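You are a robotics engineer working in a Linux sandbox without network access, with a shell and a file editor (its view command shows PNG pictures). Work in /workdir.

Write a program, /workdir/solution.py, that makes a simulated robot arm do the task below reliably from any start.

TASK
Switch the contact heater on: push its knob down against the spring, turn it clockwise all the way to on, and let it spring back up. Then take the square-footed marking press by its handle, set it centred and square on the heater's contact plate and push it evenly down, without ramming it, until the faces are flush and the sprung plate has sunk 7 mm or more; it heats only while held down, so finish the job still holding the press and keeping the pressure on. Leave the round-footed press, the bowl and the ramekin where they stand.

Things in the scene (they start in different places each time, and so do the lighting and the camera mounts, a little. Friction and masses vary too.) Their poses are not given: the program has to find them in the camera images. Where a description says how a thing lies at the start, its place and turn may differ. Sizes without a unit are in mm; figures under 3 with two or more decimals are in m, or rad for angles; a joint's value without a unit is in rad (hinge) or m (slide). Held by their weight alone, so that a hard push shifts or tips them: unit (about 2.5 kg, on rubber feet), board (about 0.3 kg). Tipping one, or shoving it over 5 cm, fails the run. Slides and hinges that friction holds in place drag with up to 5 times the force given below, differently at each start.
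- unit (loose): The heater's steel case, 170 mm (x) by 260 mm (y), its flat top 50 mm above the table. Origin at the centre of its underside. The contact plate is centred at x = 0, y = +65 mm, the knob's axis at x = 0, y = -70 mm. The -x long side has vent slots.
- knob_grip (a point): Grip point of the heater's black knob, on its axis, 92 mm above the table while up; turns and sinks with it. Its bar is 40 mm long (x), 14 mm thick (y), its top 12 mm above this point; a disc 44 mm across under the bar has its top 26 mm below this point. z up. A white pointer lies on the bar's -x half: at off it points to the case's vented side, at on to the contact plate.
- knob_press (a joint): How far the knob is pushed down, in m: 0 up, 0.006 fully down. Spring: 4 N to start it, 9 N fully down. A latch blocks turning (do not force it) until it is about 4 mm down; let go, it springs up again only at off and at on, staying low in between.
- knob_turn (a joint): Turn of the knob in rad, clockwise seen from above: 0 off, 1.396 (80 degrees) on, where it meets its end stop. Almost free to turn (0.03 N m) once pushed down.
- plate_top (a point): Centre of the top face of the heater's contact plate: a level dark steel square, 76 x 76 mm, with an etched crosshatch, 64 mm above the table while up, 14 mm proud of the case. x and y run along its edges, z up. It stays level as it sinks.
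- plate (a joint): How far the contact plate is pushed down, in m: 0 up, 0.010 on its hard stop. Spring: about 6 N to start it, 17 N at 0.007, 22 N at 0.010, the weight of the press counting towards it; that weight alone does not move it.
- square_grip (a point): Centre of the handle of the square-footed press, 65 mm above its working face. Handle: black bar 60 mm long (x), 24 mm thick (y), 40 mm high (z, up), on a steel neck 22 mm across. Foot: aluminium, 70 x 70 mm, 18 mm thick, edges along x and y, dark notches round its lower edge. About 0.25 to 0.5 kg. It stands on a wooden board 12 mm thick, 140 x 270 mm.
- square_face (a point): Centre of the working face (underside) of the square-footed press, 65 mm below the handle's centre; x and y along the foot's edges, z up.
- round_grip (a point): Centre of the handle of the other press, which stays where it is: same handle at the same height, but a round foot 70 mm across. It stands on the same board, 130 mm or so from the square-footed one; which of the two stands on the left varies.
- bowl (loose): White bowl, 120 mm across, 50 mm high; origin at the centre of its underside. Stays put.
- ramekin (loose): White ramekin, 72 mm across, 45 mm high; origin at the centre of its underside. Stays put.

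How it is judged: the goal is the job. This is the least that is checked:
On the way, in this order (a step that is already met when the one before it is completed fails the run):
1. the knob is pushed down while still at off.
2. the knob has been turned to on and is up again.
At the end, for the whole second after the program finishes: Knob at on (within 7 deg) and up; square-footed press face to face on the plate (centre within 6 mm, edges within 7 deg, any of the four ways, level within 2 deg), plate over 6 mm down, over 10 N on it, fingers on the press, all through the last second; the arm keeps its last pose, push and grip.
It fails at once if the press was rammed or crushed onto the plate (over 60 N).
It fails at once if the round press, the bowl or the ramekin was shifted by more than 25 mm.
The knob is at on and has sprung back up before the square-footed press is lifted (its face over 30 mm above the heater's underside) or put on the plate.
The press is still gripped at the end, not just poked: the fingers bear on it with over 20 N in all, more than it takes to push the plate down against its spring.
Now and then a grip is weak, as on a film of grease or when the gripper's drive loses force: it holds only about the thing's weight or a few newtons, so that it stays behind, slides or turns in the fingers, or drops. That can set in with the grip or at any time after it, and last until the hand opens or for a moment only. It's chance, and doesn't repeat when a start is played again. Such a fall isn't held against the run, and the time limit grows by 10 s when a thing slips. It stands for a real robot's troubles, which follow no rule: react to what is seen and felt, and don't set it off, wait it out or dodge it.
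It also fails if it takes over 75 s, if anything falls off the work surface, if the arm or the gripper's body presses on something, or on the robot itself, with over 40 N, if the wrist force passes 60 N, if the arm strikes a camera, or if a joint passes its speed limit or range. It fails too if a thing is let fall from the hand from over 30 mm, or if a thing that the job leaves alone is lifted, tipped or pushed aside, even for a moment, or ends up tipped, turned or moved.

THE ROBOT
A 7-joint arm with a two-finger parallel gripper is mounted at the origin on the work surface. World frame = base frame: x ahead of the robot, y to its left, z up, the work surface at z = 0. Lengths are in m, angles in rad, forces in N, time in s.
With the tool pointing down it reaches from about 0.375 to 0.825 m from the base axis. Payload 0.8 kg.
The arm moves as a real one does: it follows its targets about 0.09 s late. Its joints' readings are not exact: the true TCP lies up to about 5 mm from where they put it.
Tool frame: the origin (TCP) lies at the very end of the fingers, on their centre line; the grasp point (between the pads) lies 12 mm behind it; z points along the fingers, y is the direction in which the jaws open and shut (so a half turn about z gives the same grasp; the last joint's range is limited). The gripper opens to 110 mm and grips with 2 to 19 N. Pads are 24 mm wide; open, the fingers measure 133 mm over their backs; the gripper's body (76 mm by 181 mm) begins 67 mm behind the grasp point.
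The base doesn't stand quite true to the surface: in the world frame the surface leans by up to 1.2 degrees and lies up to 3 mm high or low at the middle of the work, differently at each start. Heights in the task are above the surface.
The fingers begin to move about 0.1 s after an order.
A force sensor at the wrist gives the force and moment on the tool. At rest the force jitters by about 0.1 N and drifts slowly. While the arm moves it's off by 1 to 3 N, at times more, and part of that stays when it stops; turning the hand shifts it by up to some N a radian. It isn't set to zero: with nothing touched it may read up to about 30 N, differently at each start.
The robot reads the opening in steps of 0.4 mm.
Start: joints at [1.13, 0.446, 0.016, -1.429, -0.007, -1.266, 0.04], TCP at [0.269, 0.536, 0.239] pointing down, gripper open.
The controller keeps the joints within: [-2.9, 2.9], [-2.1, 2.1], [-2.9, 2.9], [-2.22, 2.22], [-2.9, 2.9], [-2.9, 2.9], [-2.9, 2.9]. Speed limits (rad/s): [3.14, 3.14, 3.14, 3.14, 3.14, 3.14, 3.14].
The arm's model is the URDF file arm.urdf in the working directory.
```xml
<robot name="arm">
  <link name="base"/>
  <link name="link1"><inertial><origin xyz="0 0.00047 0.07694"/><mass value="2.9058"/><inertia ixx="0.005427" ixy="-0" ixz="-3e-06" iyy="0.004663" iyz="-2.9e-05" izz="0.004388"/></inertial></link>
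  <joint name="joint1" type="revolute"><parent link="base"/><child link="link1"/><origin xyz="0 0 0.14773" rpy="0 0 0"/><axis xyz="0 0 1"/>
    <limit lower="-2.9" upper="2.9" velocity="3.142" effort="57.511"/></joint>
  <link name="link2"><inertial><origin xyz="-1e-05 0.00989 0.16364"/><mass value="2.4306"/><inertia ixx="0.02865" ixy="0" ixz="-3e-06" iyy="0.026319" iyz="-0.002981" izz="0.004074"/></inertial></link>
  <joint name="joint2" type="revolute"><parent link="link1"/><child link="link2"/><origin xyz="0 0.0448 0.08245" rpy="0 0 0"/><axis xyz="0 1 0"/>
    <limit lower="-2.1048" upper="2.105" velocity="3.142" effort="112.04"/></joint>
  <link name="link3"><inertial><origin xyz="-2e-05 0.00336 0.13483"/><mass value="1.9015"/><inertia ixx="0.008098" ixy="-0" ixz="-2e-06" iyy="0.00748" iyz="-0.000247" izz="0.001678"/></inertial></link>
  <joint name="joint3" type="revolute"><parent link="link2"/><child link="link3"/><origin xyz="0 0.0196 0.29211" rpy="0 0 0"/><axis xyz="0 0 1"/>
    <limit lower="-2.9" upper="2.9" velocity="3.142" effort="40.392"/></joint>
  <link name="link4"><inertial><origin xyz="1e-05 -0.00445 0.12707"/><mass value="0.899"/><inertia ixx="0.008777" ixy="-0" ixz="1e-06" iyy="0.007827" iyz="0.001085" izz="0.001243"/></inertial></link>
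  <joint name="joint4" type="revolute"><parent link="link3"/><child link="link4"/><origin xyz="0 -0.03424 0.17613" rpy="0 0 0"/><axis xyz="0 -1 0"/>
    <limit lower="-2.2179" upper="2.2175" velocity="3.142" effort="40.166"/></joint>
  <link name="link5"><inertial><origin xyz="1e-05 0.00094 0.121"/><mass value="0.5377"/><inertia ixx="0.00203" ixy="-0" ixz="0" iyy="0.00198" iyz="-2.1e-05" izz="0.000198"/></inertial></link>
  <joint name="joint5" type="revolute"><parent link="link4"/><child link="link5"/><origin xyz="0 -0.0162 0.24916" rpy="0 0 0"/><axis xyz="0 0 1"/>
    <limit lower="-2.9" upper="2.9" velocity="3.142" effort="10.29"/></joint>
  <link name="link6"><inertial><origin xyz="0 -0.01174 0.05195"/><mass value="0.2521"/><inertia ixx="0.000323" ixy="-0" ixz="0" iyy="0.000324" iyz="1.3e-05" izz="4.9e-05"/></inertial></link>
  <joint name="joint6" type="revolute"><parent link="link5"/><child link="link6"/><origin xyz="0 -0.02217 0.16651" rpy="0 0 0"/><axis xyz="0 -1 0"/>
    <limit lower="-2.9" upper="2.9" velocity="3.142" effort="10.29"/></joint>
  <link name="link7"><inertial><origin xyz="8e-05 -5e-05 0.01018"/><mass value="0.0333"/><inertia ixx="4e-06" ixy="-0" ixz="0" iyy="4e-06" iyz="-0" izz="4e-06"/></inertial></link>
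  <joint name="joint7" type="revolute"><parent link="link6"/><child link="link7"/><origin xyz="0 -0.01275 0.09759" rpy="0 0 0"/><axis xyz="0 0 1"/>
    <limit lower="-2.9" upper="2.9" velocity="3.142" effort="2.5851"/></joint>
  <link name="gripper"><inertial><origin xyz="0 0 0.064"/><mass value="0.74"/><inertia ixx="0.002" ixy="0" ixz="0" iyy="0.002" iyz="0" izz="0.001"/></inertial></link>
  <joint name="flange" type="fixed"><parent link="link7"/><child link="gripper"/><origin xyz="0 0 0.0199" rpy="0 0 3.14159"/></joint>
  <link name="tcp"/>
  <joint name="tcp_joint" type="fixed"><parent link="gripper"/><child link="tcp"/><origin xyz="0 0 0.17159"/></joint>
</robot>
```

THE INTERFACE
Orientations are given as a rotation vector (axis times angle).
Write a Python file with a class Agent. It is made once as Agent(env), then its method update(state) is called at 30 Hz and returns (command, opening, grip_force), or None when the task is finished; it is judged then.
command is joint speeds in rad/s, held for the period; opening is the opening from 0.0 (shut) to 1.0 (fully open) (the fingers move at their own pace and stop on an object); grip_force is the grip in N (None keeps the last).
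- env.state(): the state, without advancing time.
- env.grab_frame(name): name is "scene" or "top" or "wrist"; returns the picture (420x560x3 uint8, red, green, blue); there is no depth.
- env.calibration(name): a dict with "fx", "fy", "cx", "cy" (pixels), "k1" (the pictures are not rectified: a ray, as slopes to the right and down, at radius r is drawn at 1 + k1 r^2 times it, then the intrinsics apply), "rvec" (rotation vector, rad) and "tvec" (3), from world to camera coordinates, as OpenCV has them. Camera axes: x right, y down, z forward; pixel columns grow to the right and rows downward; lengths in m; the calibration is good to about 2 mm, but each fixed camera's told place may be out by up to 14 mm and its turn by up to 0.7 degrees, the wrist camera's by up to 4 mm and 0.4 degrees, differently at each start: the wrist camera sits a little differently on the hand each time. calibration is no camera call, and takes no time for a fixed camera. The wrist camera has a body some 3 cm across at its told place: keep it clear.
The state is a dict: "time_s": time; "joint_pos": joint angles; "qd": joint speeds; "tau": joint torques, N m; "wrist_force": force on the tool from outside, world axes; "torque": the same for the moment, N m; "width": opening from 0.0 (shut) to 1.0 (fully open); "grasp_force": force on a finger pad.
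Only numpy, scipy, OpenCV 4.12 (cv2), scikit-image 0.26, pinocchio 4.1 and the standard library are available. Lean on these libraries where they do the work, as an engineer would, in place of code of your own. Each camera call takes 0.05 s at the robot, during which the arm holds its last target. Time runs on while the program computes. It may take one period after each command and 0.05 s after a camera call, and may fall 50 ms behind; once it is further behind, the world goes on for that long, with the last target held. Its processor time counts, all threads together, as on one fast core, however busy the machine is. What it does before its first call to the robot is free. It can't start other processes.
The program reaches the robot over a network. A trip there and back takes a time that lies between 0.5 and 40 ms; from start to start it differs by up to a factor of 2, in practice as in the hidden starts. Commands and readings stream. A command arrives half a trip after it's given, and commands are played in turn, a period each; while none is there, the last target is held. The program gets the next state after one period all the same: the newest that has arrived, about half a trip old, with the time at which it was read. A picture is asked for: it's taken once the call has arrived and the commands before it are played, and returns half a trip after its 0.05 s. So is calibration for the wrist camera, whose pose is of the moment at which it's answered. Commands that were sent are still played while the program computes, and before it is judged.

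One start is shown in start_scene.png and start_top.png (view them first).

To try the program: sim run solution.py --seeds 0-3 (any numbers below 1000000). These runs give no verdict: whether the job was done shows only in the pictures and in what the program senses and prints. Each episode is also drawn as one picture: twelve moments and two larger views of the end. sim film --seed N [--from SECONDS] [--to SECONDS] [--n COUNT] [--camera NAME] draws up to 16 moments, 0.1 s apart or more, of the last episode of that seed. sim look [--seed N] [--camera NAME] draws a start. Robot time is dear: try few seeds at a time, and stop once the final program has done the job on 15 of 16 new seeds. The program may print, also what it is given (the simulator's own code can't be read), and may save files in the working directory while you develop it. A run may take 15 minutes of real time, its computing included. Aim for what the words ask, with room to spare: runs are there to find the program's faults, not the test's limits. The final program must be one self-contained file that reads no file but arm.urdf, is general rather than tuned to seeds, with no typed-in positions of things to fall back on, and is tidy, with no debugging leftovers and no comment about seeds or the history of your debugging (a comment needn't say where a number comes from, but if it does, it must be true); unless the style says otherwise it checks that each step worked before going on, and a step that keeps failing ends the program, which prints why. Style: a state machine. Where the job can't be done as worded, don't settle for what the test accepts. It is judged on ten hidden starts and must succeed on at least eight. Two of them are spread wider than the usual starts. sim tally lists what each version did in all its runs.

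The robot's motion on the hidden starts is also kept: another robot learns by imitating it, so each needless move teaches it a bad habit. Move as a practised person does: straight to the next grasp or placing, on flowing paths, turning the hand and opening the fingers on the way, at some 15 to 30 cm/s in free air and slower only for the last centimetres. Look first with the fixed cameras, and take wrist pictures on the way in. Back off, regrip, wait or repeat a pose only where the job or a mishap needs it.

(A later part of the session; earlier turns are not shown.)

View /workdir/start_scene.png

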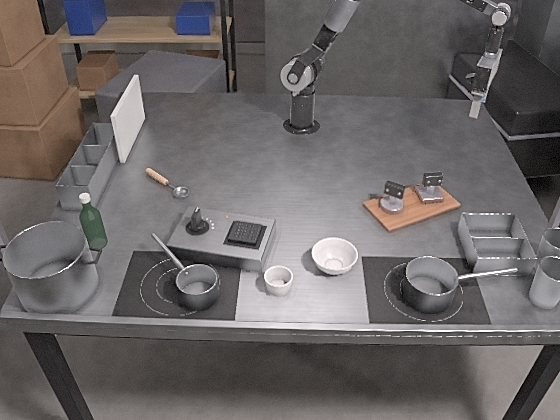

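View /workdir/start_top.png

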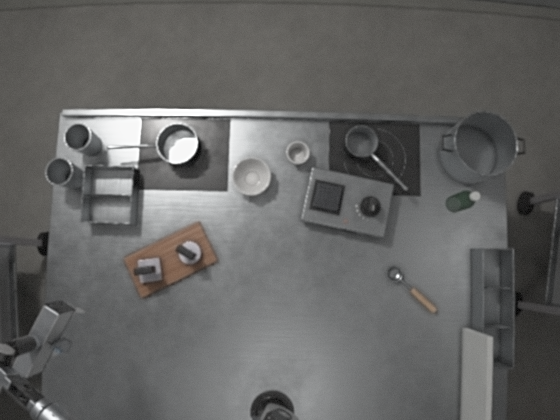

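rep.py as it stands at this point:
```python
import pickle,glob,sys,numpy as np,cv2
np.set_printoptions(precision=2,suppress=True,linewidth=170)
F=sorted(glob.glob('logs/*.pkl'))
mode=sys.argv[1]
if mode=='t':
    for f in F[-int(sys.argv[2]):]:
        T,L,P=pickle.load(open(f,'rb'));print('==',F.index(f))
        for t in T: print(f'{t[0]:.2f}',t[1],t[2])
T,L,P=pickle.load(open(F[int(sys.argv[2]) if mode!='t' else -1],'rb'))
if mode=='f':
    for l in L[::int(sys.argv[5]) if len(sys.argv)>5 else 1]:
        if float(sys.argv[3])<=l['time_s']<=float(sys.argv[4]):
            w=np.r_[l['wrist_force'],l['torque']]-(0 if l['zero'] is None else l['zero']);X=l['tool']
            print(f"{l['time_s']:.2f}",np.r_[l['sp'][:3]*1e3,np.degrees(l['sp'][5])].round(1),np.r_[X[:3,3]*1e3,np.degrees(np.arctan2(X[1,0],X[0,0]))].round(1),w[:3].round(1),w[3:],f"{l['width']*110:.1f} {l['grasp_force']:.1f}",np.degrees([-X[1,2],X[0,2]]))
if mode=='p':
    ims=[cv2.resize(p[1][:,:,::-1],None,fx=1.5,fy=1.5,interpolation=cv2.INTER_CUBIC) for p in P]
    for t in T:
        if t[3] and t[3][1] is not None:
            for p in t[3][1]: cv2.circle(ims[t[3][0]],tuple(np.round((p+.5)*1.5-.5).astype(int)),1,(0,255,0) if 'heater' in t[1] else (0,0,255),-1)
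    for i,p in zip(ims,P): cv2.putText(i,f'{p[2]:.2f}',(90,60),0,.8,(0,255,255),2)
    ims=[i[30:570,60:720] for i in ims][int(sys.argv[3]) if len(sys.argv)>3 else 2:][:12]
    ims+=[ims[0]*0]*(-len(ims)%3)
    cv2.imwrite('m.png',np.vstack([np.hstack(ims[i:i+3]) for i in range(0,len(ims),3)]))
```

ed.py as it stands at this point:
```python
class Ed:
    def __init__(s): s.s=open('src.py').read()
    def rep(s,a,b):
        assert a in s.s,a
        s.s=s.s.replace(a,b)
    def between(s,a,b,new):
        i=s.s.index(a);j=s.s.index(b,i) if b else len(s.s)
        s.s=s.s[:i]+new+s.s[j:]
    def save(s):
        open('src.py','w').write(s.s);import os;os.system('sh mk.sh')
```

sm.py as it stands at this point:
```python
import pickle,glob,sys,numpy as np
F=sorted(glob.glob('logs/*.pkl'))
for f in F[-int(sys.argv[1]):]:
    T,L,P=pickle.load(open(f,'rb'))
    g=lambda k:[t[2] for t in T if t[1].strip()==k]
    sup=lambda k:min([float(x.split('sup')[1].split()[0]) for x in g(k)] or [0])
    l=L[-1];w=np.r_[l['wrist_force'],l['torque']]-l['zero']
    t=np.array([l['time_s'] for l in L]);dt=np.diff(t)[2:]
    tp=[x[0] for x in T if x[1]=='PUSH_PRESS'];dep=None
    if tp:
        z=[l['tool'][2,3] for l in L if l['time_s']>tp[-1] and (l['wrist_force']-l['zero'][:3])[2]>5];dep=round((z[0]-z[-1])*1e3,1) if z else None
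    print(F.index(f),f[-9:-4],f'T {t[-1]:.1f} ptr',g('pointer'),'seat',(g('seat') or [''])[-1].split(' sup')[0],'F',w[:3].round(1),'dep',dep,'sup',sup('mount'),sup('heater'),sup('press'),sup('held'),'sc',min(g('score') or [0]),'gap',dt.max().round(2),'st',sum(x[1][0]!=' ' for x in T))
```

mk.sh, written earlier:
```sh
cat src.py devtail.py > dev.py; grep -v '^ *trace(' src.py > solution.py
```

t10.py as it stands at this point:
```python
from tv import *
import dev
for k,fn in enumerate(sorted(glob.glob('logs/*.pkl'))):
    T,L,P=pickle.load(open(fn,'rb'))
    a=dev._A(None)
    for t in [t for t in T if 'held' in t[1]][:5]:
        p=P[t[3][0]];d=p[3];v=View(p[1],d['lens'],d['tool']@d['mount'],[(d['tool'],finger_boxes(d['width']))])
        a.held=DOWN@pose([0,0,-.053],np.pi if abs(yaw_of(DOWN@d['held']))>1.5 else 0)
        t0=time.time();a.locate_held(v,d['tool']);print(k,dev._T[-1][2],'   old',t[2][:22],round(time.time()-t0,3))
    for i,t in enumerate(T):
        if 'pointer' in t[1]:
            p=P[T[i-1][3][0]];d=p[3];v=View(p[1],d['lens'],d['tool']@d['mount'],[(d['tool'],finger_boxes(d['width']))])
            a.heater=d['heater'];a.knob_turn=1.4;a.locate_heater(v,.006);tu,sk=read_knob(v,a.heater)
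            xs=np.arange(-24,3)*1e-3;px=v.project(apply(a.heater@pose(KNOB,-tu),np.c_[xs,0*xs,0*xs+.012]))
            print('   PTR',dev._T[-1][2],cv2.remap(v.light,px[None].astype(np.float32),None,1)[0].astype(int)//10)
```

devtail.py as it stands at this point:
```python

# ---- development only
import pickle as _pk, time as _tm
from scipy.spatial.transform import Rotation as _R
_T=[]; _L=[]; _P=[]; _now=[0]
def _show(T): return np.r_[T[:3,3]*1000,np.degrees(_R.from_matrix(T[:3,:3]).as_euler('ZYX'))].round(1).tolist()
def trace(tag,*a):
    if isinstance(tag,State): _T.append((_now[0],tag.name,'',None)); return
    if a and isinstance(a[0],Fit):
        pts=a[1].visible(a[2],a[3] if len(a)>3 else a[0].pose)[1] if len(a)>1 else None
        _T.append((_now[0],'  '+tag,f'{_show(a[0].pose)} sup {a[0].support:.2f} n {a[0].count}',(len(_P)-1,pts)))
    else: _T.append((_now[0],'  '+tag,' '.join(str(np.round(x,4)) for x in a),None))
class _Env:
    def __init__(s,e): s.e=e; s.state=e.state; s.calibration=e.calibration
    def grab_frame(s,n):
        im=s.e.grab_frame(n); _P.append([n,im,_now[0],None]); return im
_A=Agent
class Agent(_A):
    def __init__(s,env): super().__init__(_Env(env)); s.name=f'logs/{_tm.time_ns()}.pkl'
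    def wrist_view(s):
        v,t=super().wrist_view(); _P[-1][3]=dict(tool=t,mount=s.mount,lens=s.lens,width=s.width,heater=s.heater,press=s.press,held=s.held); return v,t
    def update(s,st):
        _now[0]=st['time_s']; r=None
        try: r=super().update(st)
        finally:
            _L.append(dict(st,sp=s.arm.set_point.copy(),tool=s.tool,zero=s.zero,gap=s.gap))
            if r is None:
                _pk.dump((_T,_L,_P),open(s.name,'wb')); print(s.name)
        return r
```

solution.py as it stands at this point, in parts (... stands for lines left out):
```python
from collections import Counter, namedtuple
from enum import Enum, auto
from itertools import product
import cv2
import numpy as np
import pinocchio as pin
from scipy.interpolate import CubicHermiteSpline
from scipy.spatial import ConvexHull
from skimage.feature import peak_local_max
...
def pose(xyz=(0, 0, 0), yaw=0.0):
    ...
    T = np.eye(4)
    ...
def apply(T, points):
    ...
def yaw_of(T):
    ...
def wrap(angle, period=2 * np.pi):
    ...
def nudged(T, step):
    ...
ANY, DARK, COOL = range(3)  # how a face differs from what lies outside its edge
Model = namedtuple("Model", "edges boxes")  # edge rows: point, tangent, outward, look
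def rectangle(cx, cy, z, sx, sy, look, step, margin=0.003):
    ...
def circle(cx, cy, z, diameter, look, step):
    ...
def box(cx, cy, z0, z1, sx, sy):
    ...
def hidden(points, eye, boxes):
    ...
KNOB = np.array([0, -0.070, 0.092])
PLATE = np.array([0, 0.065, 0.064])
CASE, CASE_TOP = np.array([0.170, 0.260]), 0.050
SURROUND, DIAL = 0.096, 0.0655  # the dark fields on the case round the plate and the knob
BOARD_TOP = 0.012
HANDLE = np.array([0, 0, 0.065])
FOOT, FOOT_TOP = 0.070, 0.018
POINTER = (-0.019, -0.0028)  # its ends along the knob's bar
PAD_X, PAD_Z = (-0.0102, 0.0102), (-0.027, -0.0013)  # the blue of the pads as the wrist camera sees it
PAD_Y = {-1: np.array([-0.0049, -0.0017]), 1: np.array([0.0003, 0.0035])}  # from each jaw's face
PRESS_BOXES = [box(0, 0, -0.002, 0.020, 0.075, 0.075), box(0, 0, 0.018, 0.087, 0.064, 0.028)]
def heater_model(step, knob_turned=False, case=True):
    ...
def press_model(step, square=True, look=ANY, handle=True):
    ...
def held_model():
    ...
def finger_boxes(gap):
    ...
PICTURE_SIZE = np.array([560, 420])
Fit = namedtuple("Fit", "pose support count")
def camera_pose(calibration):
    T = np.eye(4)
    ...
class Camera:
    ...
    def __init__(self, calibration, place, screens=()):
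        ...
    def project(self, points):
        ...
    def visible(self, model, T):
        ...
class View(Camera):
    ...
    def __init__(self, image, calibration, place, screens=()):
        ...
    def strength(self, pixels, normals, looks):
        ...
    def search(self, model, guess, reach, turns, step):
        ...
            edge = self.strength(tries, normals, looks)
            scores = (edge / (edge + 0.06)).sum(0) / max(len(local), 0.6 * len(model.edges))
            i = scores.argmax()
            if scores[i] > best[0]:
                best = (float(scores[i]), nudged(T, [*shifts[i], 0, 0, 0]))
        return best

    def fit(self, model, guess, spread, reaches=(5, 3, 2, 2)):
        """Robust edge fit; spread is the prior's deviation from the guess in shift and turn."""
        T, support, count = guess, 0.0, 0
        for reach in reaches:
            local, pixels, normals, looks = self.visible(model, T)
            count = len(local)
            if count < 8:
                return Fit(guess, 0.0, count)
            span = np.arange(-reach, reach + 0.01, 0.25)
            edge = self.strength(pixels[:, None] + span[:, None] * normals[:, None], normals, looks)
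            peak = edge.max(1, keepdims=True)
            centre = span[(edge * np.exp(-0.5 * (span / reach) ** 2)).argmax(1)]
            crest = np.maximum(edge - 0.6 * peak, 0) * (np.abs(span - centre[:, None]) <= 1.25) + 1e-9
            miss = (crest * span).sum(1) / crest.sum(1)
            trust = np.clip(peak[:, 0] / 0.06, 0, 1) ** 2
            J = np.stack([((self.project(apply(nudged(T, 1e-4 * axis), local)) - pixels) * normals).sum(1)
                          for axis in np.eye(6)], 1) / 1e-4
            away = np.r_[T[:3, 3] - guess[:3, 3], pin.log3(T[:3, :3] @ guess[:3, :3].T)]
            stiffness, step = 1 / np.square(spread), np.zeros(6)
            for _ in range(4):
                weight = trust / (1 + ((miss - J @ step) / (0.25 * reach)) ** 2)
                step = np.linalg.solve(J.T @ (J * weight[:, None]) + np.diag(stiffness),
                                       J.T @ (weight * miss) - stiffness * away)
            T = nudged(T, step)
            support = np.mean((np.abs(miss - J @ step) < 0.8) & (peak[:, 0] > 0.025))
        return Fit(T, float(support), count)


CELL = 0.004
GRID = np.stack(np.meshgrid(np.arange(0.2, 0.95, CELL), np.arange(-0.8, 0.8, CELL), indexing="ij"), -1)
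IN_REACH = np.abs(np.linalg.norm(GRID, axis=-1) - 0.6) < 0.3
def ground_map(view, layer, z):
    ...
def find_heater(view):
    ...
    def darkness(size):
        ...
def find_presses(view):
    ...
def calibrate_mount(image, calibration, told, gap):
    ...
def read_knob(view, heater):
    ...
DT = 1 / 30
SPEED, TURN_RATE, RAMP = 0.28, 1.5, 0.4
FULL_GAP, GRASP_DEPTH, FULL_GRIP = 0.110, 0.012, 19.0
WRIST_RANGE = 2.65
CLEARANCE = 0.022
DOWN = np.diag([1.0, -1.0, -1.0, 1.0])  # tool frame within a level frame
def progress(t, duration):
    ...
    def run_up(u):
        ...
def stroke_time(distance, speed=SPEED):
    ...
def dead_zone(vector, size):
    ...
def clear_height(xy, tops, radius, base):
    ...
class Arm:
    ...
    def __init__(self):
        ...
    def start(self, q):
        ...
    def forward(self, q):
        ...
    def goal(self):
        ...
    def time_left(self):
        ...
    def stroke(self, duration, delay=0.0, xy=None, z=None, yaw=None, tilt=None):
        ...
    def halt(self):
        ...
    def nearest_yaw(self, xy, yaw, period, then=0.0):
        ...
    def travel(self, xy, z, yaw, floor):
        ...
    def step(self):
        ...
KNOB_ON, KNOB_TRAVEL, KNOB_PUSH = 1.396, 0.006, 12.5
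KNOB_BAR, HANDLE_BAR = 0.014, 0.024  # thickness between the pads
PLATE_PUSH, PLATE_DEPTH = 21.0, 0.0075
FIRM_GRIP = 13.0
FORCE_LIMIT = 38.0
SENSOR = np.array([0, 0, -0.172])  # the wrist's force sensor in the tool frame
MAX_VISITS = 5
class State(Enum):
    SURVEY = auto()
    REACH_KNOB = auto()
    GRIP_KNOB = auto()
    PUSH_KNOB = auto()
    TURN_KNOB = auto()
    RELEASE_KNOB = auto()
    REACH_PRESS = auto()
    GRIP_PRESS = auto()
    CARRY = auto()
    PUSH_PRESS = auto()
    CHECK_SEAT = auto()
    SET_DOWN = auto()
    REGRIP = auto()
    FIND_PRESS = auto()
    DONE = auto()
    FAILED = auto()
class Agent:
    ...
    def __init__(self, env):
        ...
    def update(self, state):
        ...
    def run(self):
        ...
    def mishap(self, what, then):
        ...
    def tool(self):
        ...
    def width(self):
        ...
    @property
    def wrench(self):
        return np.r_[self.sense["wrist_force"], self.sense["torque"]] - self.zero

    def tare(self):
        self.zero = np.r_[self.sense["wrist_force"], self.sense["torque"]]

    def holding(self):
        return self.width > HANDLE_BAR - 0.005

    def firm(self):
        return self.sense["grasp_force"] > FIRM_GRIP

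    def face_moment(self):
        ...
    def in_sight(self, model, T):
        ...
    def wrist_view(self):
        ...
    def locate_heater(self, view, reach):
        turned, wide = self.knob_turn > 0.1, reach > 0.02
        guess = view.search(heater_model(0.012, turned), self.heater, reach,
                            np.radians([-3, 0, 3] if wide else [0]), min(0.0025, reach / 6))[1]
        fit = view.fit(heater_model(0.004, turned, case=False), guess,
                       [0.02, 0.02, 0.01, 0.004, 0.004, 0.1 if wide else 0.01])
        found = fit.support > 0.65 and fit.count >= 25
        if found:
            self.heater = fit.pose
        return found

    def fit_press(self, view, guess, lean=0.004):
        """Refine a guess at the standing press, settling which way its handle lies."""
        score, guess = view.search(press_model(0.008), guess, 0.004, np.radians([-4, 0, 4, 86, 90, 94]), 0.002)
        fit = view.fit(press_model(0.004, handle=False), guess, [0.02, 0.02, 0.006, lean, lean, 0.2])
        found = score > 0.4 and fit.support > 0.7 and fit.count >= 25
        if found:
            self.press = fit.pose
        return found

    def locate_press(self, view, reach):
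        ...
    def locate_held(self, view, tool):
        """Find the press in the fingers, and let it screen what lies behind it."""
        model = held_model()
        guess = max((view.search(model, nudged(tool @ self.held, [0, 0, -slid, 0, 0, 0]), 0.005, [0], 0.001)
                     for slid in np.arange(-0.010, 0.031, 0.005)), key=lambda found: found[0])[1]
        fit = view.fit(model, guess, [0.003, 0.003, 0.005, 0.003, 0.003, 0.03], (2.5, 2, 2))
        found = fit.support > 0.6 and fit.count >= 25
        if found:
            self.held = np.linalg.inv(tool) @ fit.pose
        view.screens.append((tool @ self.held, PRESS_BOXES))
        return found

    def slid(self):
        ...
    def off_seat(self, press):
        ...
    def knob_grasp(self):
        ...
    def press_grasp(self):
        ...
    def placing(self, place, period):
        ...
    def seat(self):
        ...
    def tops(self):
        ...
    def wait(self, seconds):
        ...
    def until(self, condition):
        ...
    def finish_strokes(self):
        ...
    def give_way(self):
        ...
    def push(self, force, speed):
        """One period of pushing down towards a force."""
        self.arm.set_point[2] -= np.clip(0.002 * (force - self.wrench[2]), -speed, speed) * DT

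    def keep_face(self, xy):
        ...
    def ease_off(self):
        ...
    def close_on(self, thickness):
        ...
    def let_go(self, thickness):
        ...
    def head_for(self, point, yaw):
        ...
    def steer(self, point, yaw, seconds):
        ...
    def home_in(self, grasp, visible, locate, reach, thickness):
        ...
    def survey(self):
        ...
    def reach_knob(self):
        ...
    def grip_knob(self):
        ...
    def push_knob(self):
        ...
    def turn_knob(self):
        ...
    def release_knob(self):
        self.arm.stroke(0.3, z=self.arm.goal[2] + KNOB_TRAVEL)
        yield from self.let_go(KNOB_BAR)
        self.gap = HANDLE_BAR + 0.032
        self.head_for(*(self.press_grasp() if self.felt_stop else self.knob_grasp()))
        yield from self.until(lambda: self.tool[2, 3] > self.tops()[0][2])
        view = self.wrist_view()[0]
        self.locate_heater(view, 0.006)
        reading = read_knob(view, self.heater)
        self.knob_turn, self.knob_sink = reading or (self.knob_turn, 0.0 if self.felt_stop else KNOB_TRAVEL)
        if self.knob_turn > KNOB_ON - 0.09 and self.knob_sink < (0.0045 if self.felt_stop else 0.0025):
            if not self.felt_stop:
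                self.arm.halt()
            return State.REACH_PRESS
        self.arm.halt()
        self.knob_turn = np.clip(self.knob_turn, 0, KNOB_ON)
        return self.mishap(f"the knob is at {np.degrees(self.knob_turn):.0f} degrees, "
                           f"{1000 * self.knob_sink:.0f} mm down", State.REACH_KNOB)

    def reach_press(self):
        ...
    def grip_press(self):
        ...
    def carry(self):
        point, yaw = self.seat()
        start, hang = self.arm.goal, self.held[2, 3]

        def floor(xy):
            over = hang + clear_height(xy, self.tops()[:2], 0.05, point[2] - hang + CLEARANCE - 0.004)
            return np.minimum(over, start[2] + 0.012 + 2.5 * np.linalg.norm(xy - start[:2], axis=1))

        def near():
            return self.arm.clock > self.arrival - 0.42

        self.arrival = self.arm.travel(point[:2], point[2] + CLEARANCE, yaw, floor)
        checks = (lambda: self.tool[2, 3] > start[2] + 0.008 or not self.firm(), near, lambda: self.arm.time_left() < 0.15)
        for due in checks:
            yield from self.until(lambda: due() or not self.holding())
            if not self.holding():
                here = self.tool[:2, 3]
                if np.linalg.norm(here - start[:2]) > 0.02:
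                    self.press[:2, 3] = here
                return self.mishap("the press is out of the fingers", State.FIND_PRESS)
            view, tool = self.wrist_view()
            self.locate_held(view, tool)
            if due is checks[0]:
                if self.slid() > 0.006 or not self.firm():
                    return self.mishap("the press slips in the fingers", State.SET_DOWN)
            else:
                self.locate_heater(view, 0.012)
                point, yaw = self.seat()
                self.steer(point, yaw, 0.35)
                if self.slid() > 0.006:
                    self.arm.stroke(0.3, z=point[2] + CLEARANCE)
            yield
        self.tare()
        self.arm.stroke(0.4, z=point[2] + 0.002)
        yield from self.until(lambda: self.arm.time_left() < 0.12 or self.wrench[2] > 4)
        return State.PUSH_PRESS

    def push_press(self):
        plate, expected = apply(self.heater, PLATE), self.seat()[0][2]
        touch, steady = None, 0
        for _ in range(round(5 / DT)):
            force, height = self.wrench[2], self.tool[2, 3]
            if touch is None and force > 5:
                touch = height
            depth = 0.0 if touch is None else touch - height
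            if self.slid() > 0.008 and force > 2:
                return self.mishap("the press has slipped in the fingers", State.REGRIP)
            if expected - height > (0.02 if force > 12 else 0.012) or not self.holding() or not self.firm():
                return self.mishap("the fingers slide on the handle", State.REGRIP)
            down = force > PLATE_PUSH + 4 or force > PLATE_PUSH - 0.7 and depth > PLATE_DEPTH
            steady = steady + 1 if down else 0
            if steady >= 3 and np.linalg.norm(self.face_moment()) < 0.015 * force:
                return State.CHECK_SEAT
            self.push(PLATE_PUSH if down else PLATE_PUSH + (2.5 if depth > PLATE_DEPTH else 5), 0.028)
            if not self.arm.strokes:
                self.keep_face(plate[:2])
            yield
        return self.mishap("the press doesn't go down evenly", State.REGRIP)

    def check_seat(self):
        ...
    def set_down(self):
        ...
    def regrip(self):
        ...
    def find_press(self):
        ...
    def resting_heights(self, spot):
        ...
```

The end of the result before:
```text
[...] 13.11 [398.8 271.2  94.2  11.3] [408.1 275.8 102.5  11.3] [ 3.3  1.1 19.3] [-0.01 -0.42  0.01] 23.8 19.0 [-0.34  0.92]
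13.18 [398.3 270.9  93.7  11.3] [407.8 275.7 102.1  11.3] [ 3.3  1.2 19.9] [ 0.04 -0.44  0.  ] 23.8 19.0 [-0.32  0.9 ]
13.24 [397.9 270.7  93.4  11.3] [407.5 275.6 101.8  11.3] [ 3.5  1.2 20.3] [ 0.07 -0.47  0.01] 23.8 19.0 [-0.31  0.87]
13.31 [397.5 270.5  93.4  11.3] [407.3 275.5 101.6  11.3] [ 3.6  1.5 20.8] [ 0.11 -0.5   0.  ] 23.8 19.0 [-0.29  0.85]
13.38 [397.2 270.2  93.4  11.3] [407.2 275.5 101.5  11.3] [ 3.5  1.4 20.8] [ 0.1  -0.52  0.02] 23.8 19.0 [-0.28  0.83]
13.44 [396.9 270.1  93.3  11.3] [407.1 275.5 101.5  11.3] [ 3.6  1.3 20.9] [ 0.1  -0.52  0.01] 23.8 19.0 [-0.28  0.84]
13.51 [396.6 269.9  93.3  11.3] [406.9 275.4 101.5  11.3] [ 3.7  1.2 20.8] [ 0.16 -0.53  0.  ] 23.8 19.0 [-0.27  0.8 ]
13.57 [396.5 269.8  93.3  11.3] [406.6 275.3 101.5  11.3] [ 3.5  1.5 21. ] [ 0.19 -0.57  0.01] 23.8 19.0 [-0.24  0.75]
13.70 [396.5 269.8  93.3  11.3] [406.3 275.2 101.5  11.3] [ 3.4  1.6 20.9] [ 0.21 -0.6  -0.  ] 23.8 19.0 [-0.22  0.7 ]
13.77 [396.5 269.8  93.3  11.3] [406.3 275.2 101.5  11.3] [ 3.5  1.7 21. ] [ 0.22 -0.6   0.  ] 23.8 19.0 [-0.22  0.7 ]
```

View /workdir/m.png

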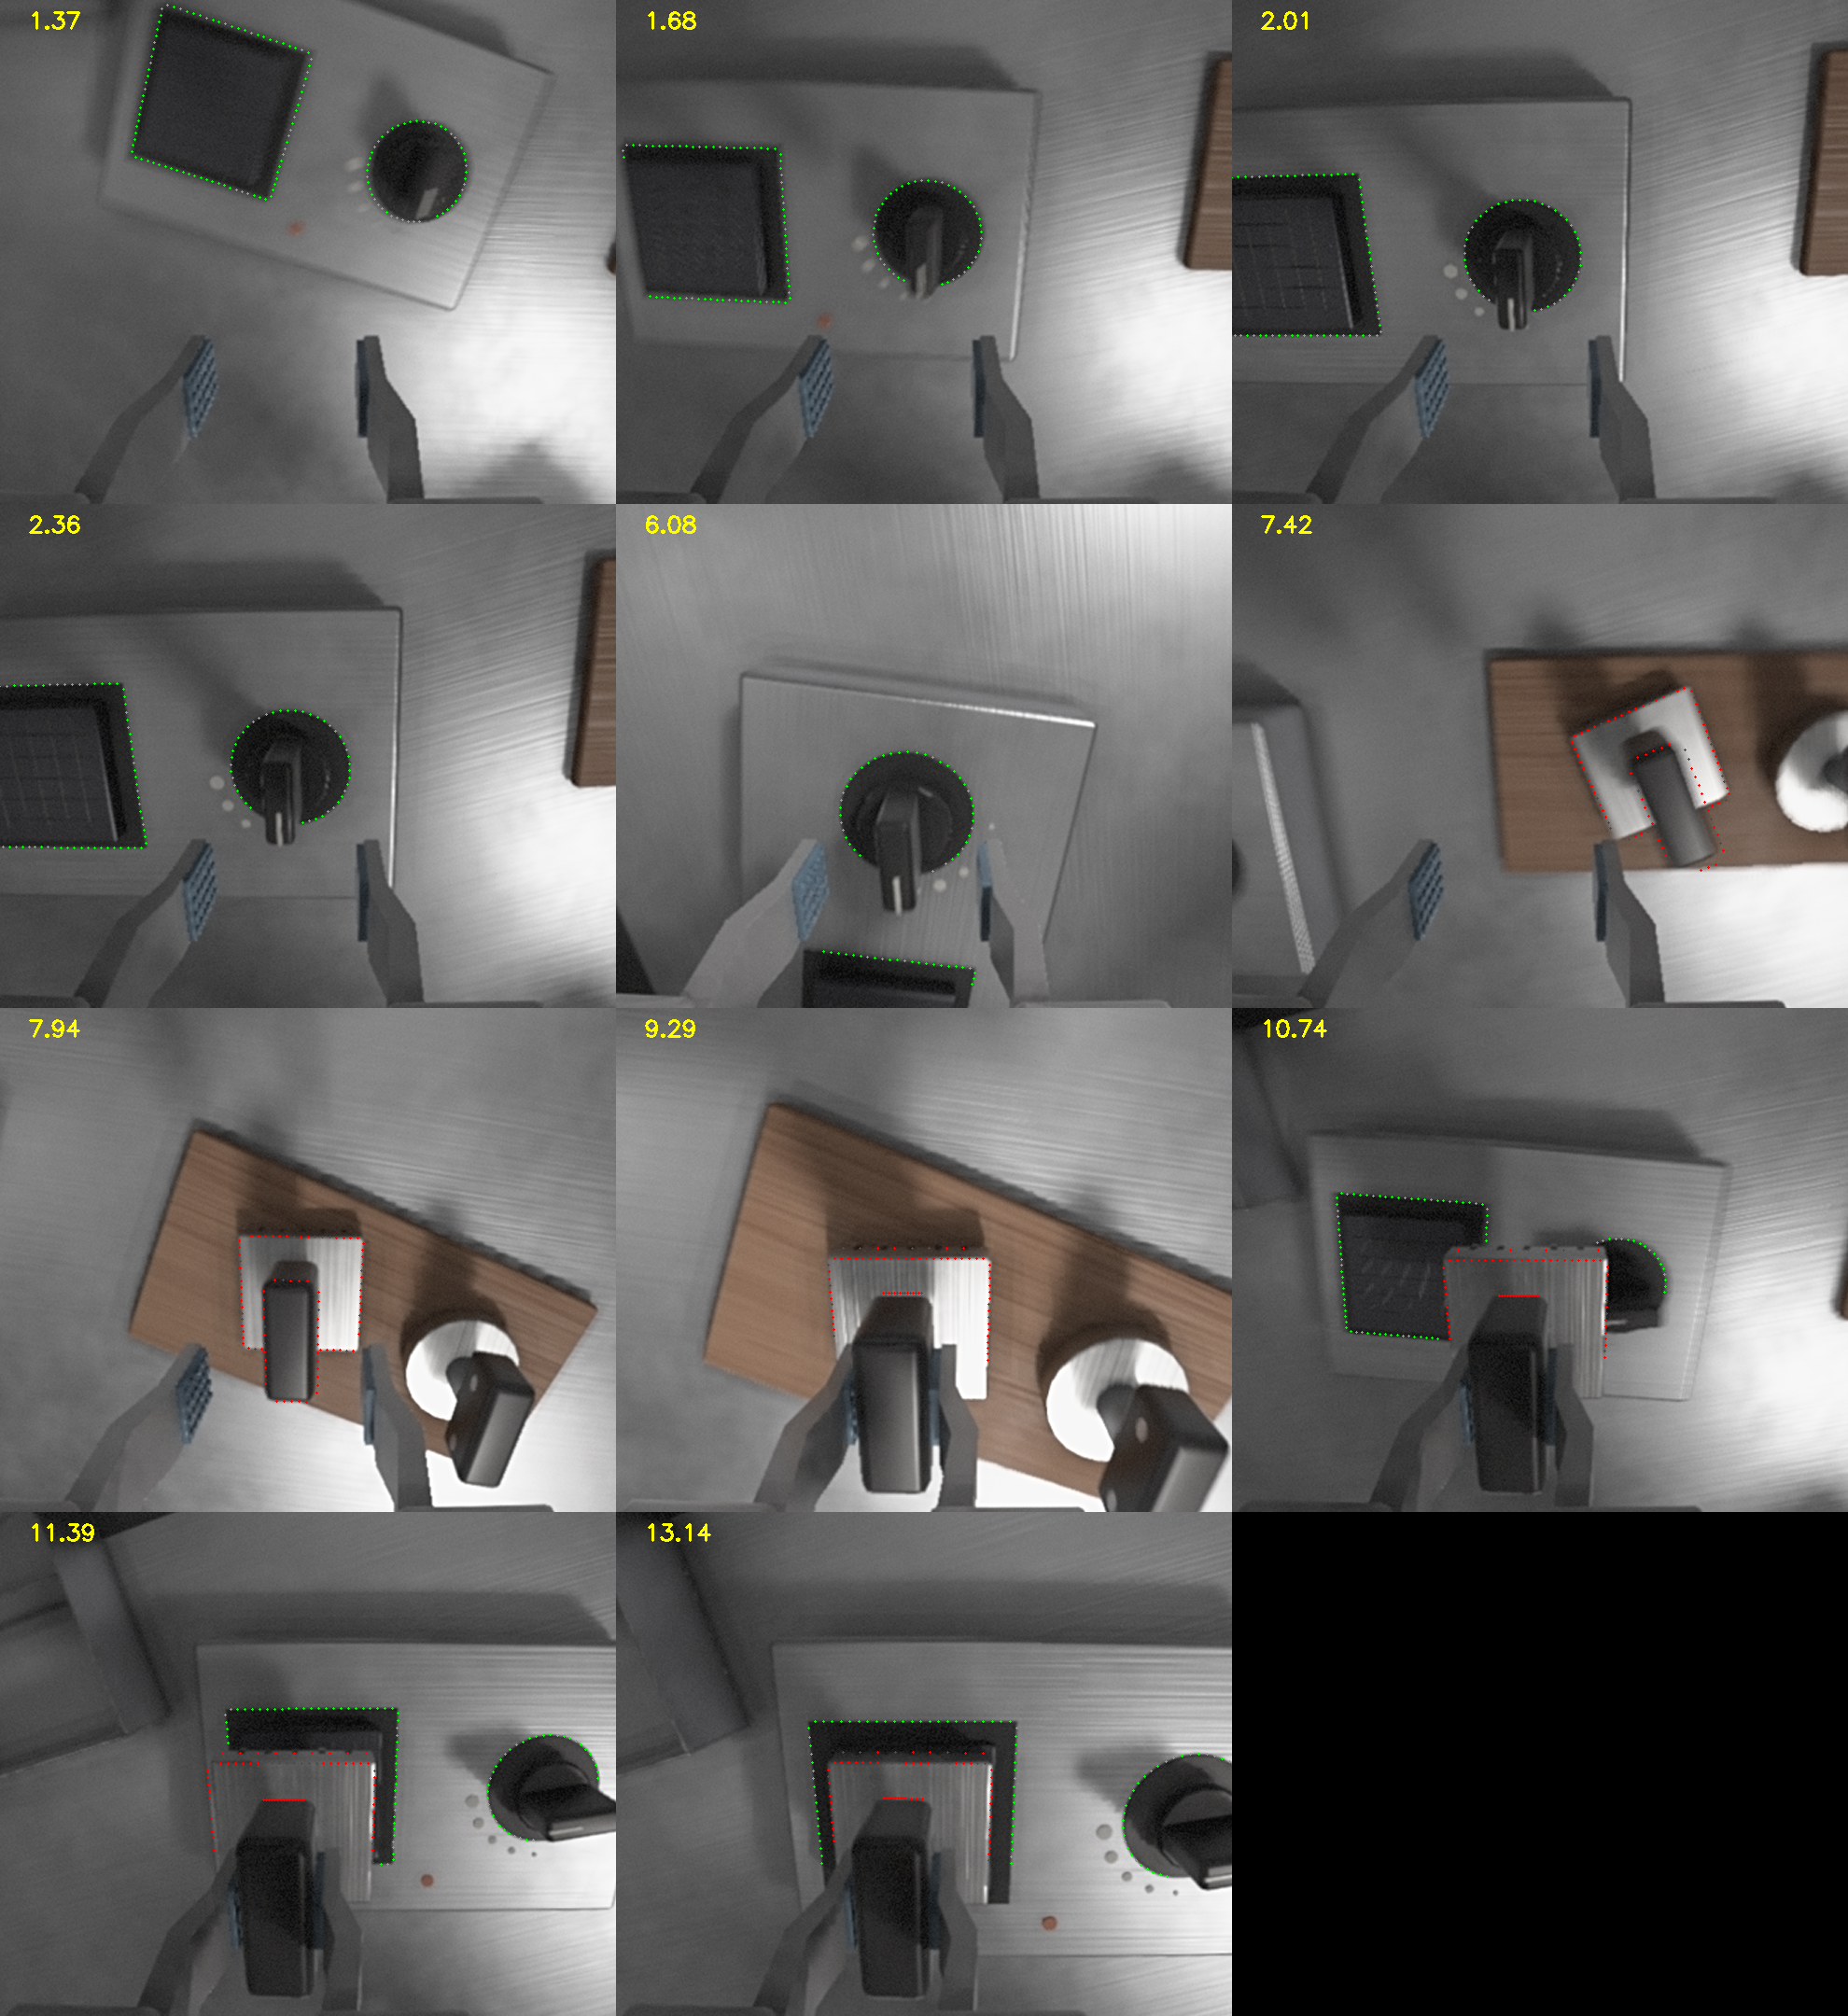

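```bash
cd /workdir; python rep.py t 8 | awk '/^== (12)/{p=1;print;next} /^==/{p=0} p' | grep held; python - <<'E'
from ed import Ed
e=Ed()
e.rep(", reaches=(5, 3, 2, 2)):",", reaches=(5, 3, 2, 2), tolerance=0.8):")
e.rep("np.abs(miss - J @ step) < 0.8)","np.abs(miss - J @ step) < tolerance)")
e.rep("[0.02, 0.02, 0.01, 0.004, 0.004, 0.1 if wide else 0.01])","[0.02, 0.02, 0.01, 0.004, 0.004, 0.1 if wide else 0.01], tolerance=1.6 if reach > 0.01 else 1.0)")
e.rep("[0.02, 0.02, 0.006, lean, lean, 0.2])","[0.02, 0.02, 0.004, lean, lean, 0.2], tolerance=1.2)")
e.rep("found = score > 0.4 and","found = score > 0.35 and")
e.between("        model = held_model()\n","        trace(\"held\"","""        model, expected = held_model(), tool @ self.held
        fit = view.fit(model, expected, [0.003, 0.003, 0.0002, 0.001, 0.001, 0.03], (3, 2, 2))
        if fit.support < 0.6 or np.linalg.norm(fit.pose[:3, 3] - expected[:3, 3]) > 0.0015:
            guess = max((view.search(model, nudged(expected, [0, 0, -slid, 0, 0, 0]), 0.006, [0], 0.001)
                         for slid in np.arange(-0.020, 0.031, 0.005)), key=lambda found: found[0])[1]
            fit = view.fit(model, guess, [0.003, 0.003, 0.005, 0.003, 0.003, 0.03], (2.5, 2, 2))
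""")
e.rep('''        """One period of pushing down towards a force."""
        self.arm.set_point[2] -= np.clip(0.002 * (force - self.wrench[2]), -speed, speed) * DT
''','''        """One period of pushing down towards a force, leaning in against the arm's outward bend."""
        down = np.clip(0.002 * (force - self.wrench[2]), -speed, speed) * DT
        self.arm.set_point[2] -= down
        if self.wrench[2] > 3:
            self.arm.set_point[:2] -= 0.3 * down * self.outward()
''')
e.rep('''    def holding(self):''','''    def outward(self):
        return self.arm.set_point[:2] / np.linalg.norm(self.arm.set_point[:2])

    def holding(self):''')
e.rep("self.keep_face(plate[:2])","self.keep_face(plate[:2] - (0.001 * self.outward() if touch is None else 0))")
e.rep("self.arm.stroke(0.4, z=point[2] + 0.002)","self.arm.stroke(0.4, xy=point[:2] - 0.001 * self.outward(), z=point[2] + 0.002)")
e.rep("if self.knob_turn > KNOB_ON - 0.09 and self.knob_sink < (0.0045 if self.felt_stop else 0.0025):",
"short, low = (0.17, 0.0045) if self.felt_stop else (0.07, 0.0025)\n        if self.knob_turn > KNOB_ON - short and self.knob_sink < low:")
e.save()
E
python t10.py | grep -v PTR | cut -c1-62 | awk 'NR%1==0' | tail -45
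```

```text
9.22   held [-0.1, -0.1, -51.7, -180.0, 0.0, -0.0] sup 0.89 n 73
11.04   held [-0.0, 0.1, -51.5, 179.0, 0.0, -0.0] sup 0.81 n 73
11.69   held [-0.1, 0.0, -51.5, 179.3, 0.0, -0.0] sup 0.75 n 73
13.57   held [-0.2, -0.2, -47.2, 179.7, 0.0, -0.0] sup 0.89 n 72
5 [-0.1, -0.9, -53.0, -179.4, -0.0, -0.0] sup 0.85 n 72    old
5 [0.0, -0.8, -53.0, -179.3, -0.0, -0.0] sup 0.93 n 72    old 
5 [-0.9, -0.6, -53.0, -179.4, 0.0, 0.0] sup 0.92 n 72    old [
6 [-0.1, -1.6, -52.7, -179.9, 0.1, 0.0] sup 0.93 n 73    old [
6 [-0.5, -1.2, -53.0, 180.0, 0.0, -0.0] sup 0.82 n 72    old [
6 [-0.3, -1.4, -52.5, -179.6, 0.0, -0.0] sup 0.86 n 73    old 
6 [-0.3, -1.3, -52.9, 179.9, 0.0, -0.0] sup 0.85 n 73    old [
6 [-0.2, -1.0, -53.0, 179.7, 0.0, -0.0] sup 0.95 n 74    old [
7 [0.1, -0.7, -53.0, -179.7, 0.0, -0.0] sup 0.96 n 74    old [
7 [0.1, -0.8, -53.0, -179.7, -0.0, 0.0] sup 0.84 n 73    old [
7 [0.1, -0.4, -53.1, -179.6, -0.0, -0.0] sup 0.88 n 74    old 
7 [-0.0, -1.1, -53.0, -179.7, -0.0, -0.0] sup 0.94 n 72    old
8 [-0.1, -0.9, -53.0, -179.7, 0.0, -0.0] sup 0.92 n 74    old 
8 [-0.5, -0.5, -53.0, 180.0, 0.0, -0.0] sup 0.77 n 73    old [
8 [-0.4, -0.8, -53.0, -179.6, 0.0, -0.0] sup 0.77 n 74    old 
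8 [-0.3, -0.5, -53.0, 179.6, 0.0, 0.0] sup 0.82 n 73    old [-
9 [0.1, -0.2, -52.9, -179.7, 0.0, 0.0] sup 0.90 n 73    old [0
9 [-0.2, -0.2, -53.0, -179.2, 0.0, -0.0] sup 0.77 n 73    old 
9 [-0.1, -0.6, -53.0, -179.6, 0.0, -0.0] sup 0.82 n 73    old 
9 [0.1, -0.4, -52.9, -179.7, 0.0, -0.0] sup 0.78 n 73    old [
10 [-0.0, 0.2, -53.0, -180.0, 0.0, -0.0] sup 0.84 n 73    old 
10 [-0.1, -0.2, -53.0, -179.4, -0.0, -0.0] sup 0.81 n 73    ol
10 [-0.1, -0.1, -53.0, -179.6, -0.0, -0.0] sup 0.85 n 73    ol
10 [-0.1, 0.2, -53.0, -179.4, -0.0, -0.0] sup 0.89 n 73    old
11 [0.1, 0.0, -53.0, -179.6, 0.0, -0.0] sup 0.95 n 73    old [
11 [-0.0, -0.1, -53.0, -179.7, -0.0, 0.0] sup 0.78 n 73    old
11 [-0.0, 0.2, -53.0, -179.5, -0.0, -0.0] sup 0.93 n 73    old
11 [-0.1, -0.2, -53.0, -179.8, -0.0, -0.0] sup 0.90 n 73    ol
12 [-0.5, 0.0, -52.9, -179.8, 0.0, 0.0] sup 0.84 n 73    old [
12 [-0.5, 0.2, -52.9, 178.9, 0.0, 0.0] sup 0.81 n 73    old [-
12 [-0.6, -0.2, -53.0, 179.5, 0.0, 0.0] sup 0.74 n 73    old [
12 [-0.2, -0.2, -47.3, 179.8, -0.0, -0.0] sup 0.89 n 72    old
13 [0.1, -0.5, -53.0, 0.5, -0.0, -0.0] sup 0.88 n 73    old [0
13 [0.1, -0.5, -53.0, 0.7, -0.0, 0.0] sup 0.62 n 74    old [1.
13 [0.0, -0.7, -53.0, 0.7, 0.0, 0.0] sup 0.78 n 73    old [-1.
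13 [-0.0, -0.3, -53.0, 0.8, -0.0, 0.0] sup 0.78 n 73    old [0
13 [-0.1, -0.6, -53.0, 0.5, 0.0, -0.0] sup 0.86 n 73    old [0
14 [0.2, 0.1, -53.0, 0.7, -0.0, -0.0] sup 0.88 n 74    old [0.
14 [0.0, 0.3, -53.0, 0.0, 0.0, 0.0] sup 0.81 n 74    old [-0.5
14 [0.0, 0.5, -53.1, 0.3, 0.0, 0.0] sup 0.78 n 74    old [-0.8
14 [-0.1, 0.1, -53.0, 0.3, 0.0, 0.0] sup 0.92 n 74    old [-0.
15 [-0.1, -0.3, -53.0, 0.0, -0.0, -0.0] sup 0.76 n 74    old [
15 [-0.4, -0.6, -50.9, 0.1, -0.1, -0.0] sup 0.63 n 73    old [
15 [1.0, 0.0, -46.8, 0.1, -0.0, 0.0] sup 0.76 n 74    old [1.0
15 [-0.4, -0.6, -52.9, -0.1, -0.0, 0.0] sup 0.77 n 73    old [
```

```bash
cd /workdir; python - <<'E'
from ed import Ed
e=Ed()
e.between("        model, expected = held_model()","        view.screens.append","""        model, expected = held_model(), tool @ self.held
        unslid = [0.003, 0.003, 0.0002, 0.001, 0.001, 0.03]
        end = view.fit(model._replace(edges=model.edges[model.edges[:, 9] == DARK]), expected, unslid, (4, 2))
        in_place = end.support > 0.6 and np.linalg.norm(end.pose[:3, 3] - expected[:3, 3]) < 0.0012
        if in_place:
            fit = view.fit(model, expected, unslid, (2, 2))
        else:
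            guess = max((view.search(model, nudged(expected, [0, 0, -slid, 0, 0, 0]), 0.006, [0], 0.001)
                         for slid in np.arange(-0.020, 0.031, 0.005)), key=lambda found: found[0])[1]
            fit = view.fit(model, guess, [0.003, 0.003, 0.005, 0.003, 0.003, 0.03], (2.5, 2, 2))
        trace("held", fit._replace(pose=np.linalg.inv(tool @ DOWN) @ fit.pose), view, model, fit.pose)
        trace("inplace", in_place)
        found = fit.support > 0.6 and fit.count >= 25
        if found:
            self.held = np.linalg.inv(tool) @ fit.pose
""")
e.rep("PRESS_BOXES))\n        return found","PRESS_BOXES))\n        return found or in_place")
e.save()
E
sed -i 's/print(k,dev._T\[-1\]\[2\]/print(k,dev._T[-1][2],dev._T[-2][2]/' t10.py; sed -i "s/' '.join(str(np.round(x,4)) for x in a)/' '.join(str(np.round(np.array(x,float),4)) for x in a)/" devtail.py; sh mk.sh; python t10.py | grep -v PTR | cut -c1-66 | awk '$2!="1.0"'
cat > fault.py <<'E'

_B=Agent
class Agent(_B):
    t0=None; over=False; was=False
    def update(s,st):
        name,delay,kind,length=FAULT
        states=[t for t in _T if t[1]==name]
        if s.t0 is None and states: s.t0=states[0][0]+delay
        on=s.t0 is not None and s.t0<=st['time_s']<s.t0+length and not s.over
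        if on and kind=='grease' and st['grasp_force']>0.5: st=dict(st,grasp_force=19.)
        r=super().update(st)
        if r is None or not on: return r
        if r[1]==0: s.was=True
        elif s.was: s.over=True; return r
        return (r[0],0.3,r[2]) if kind=='drop' else (r[0],r[1],2.0)
E
cat > fl.sh <<'E'
# usage: fl.sh seed "fault tuple"
n=f_$1.py; (cat dev.py; echo "FAULT=$2"; cat fault.py) > $n; echo "#### $2"; sim run $n --seeds $1 | grep -v '^1 run'; rm $n
E
sh fl.sh 12 "('GRIP_PRESS',0,'grease',99)"; sh fl.sh 13 "('CARRY',0.9,'grease',99)"; sh fl.sh 14 "('PUSH_PRESS',0.3,'grease',99)"; sh fl.sh 15 "('GRIP_KNOB',0,'grease',99)"; python sm.py 4
```

```text
0 0.0 [0.2, -0.9, -50.9, 179.7, 0.1, 0.0] sup 0.71 n 73    old [-0
0 0.0 [-0.1, -0.8, -51.2, -179.9, 0.1, 0.0] sup 0.82 n 72    old [
0 0.0 [-0.7, -1.9, -50.3, 179.6, 0.1, 0.0] sup 0.89 n 72    old [-
2 0.0 [0.1, -0.7, -50.2, -179.9, 0.1, -0.0] sup 0.96 n 73    old [
2 0.0 [0.6, -0.2, -55.0, 179.9, 0.0, -0.0] sup 0.88 n 75    old [0
4 0.0 [0.2, -0.1, -51.3, -179.9, 0.1, 0.0] sup 0.74 n 73    old [-
4 0.0 [-0.6, -0.3, -53.2, 179.9, 0.1, 0.0] sup 0.70 n 73    old [-
4 0.0 [-0.5, -0.4, -53.2, 180.0, 0.1, 0.0] sup 0.70 n 73    old [-
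4 0.0 [-0.0, 0.1, -51.0, 180.0, 0.0, -0.0] sup 0.77 n 73    old [-
12 0.0 [-0.2, -0.2, -47.3, 179.8, -0.0, -0.0] sup 0.89 n 72    old
15 0.0 [-0.3, -0.3, -53.6, 0.1, -0.0, -0.0] sup 0.77 n 74    old [
15 0.0 [-0.4, -0.6, -50.9, 0.1, -0.1, -0.0] sup 0.63 n 73    old [
15 0.0 [1.0, 0.0, -46.8, 0.1, -0.0, 0.0] sup 0.76 n 74    old [1.0
15 0.0 [-0.0, -0.6, -51.2, -0.3, -0.1, -0.0] sup 0.73 n 73    old 
#### ('GRIP_PRESS',0,'grease',99)
seed 12: ran (23.07 s, 0.12 s of it while the program computed)
  peaks (forces smoothed over 0.04 s; joint_speed as a share of its limit): {'wrist_N': 18.8, 'joint_speed': 0.39}
  printed:
    13.8 s: the press is out of the fingers
    17.2 s: the press has slipped in the fingers
    done: the press is held down on the plate
    logs/1799218300303150132.pkl
seed 12 drawn, picture: /workdir/pics/film_35_12.png
#### ('CARRY',0.9,'grease',99)
seed 13: ran (18.46 s)
  peaks (forces smoothed over 0.04 s; joint_speed as a share of its limit): {'wrist_N': 18.35, 'joint_speed': 0.44}
  printed:
    12.6 s: the fingers slide on the handle
    done: the press is held down on the plate
    logs/1799218346543332235.pkl
seed 13 drawn, picture: /workdir/pics/film_36_13.png
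#### ('PUSH_PRESS',0.3,'grease',99)
seed 14: ran (16.68 s)
  peaks (forces smoothed over 0.04 s; joint_speed as a share of its limit): {'wrist_N': 25.13, 'joint_speed': 0.39}
  printed:
    12.6 s: the fingers slide on the handle
    done: the press is held down on the plate
    logs/1799218391746863087.pkl
seed 14 drawn, picture: /workdir/pics/film_37_14.png
#### ('GRIP_KNOB',0,'grease',99)
seed 15: ran (18.11 s)
  peaks (forces smoothed over 0.04 s; joint_speed as a share of its limit): {'wrist_N': 19.59, 'joint_speed': 0.39}
  printed:
    4.0 s: the knob didn't go down to its stop
    4.6 s: the knob is at 0 degrees, 3 mm down
    done: the press is held down on the plate
    logs/1799218445063515091.pkl
seed 15 drawn, picture: /workdir/pics/film_38_15.png
16 50132 T 21.8 ptr ['77.0 0.0 0.9163'] seat [1.2, -0.6, -6.8, 90.1, -0.2, -0.3] F [ 4.1 -1.3 20.8] dep 8.5 sup 0.92 0.99 0.97 0.44 sc 0.5509 gap 0.2 st 19
17 32235 T 17.2 ptr ['82.0 0.0 0.3529'] seat [0.5, -0.6, -12.0, -179.7, 0.9, -0.2] F [ 4.8  0.1 21.3] dep 9.7 sup 0.83 1.0 0.86 0.81 sc 0.5481 gap 0.09 st 15
18 63087 T 15.4 ptr ['79.0 -0.001 0.9239'] seat [0.0, -0.7, -13.0, 90.0, -0.2, -0.1] F [-7.   1.7 24.6] dep 8.1 sup 0.97 0.99 1.0 0.54 sc 0.5228 gap 0.09 st 14
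19 15091 T 16.8 ptr ['-2.0 0.003 0.8382', '81.0 0.003 0.8401'] seat [1.0, -0.0, -12.9, -179.4, 1.0, -0.0] F [ 2.7  1.5 20.9] dep 9.2 sup 0.89 0.98 0.85 0.67 sc 0.4423 gap 0.09 st 15
```

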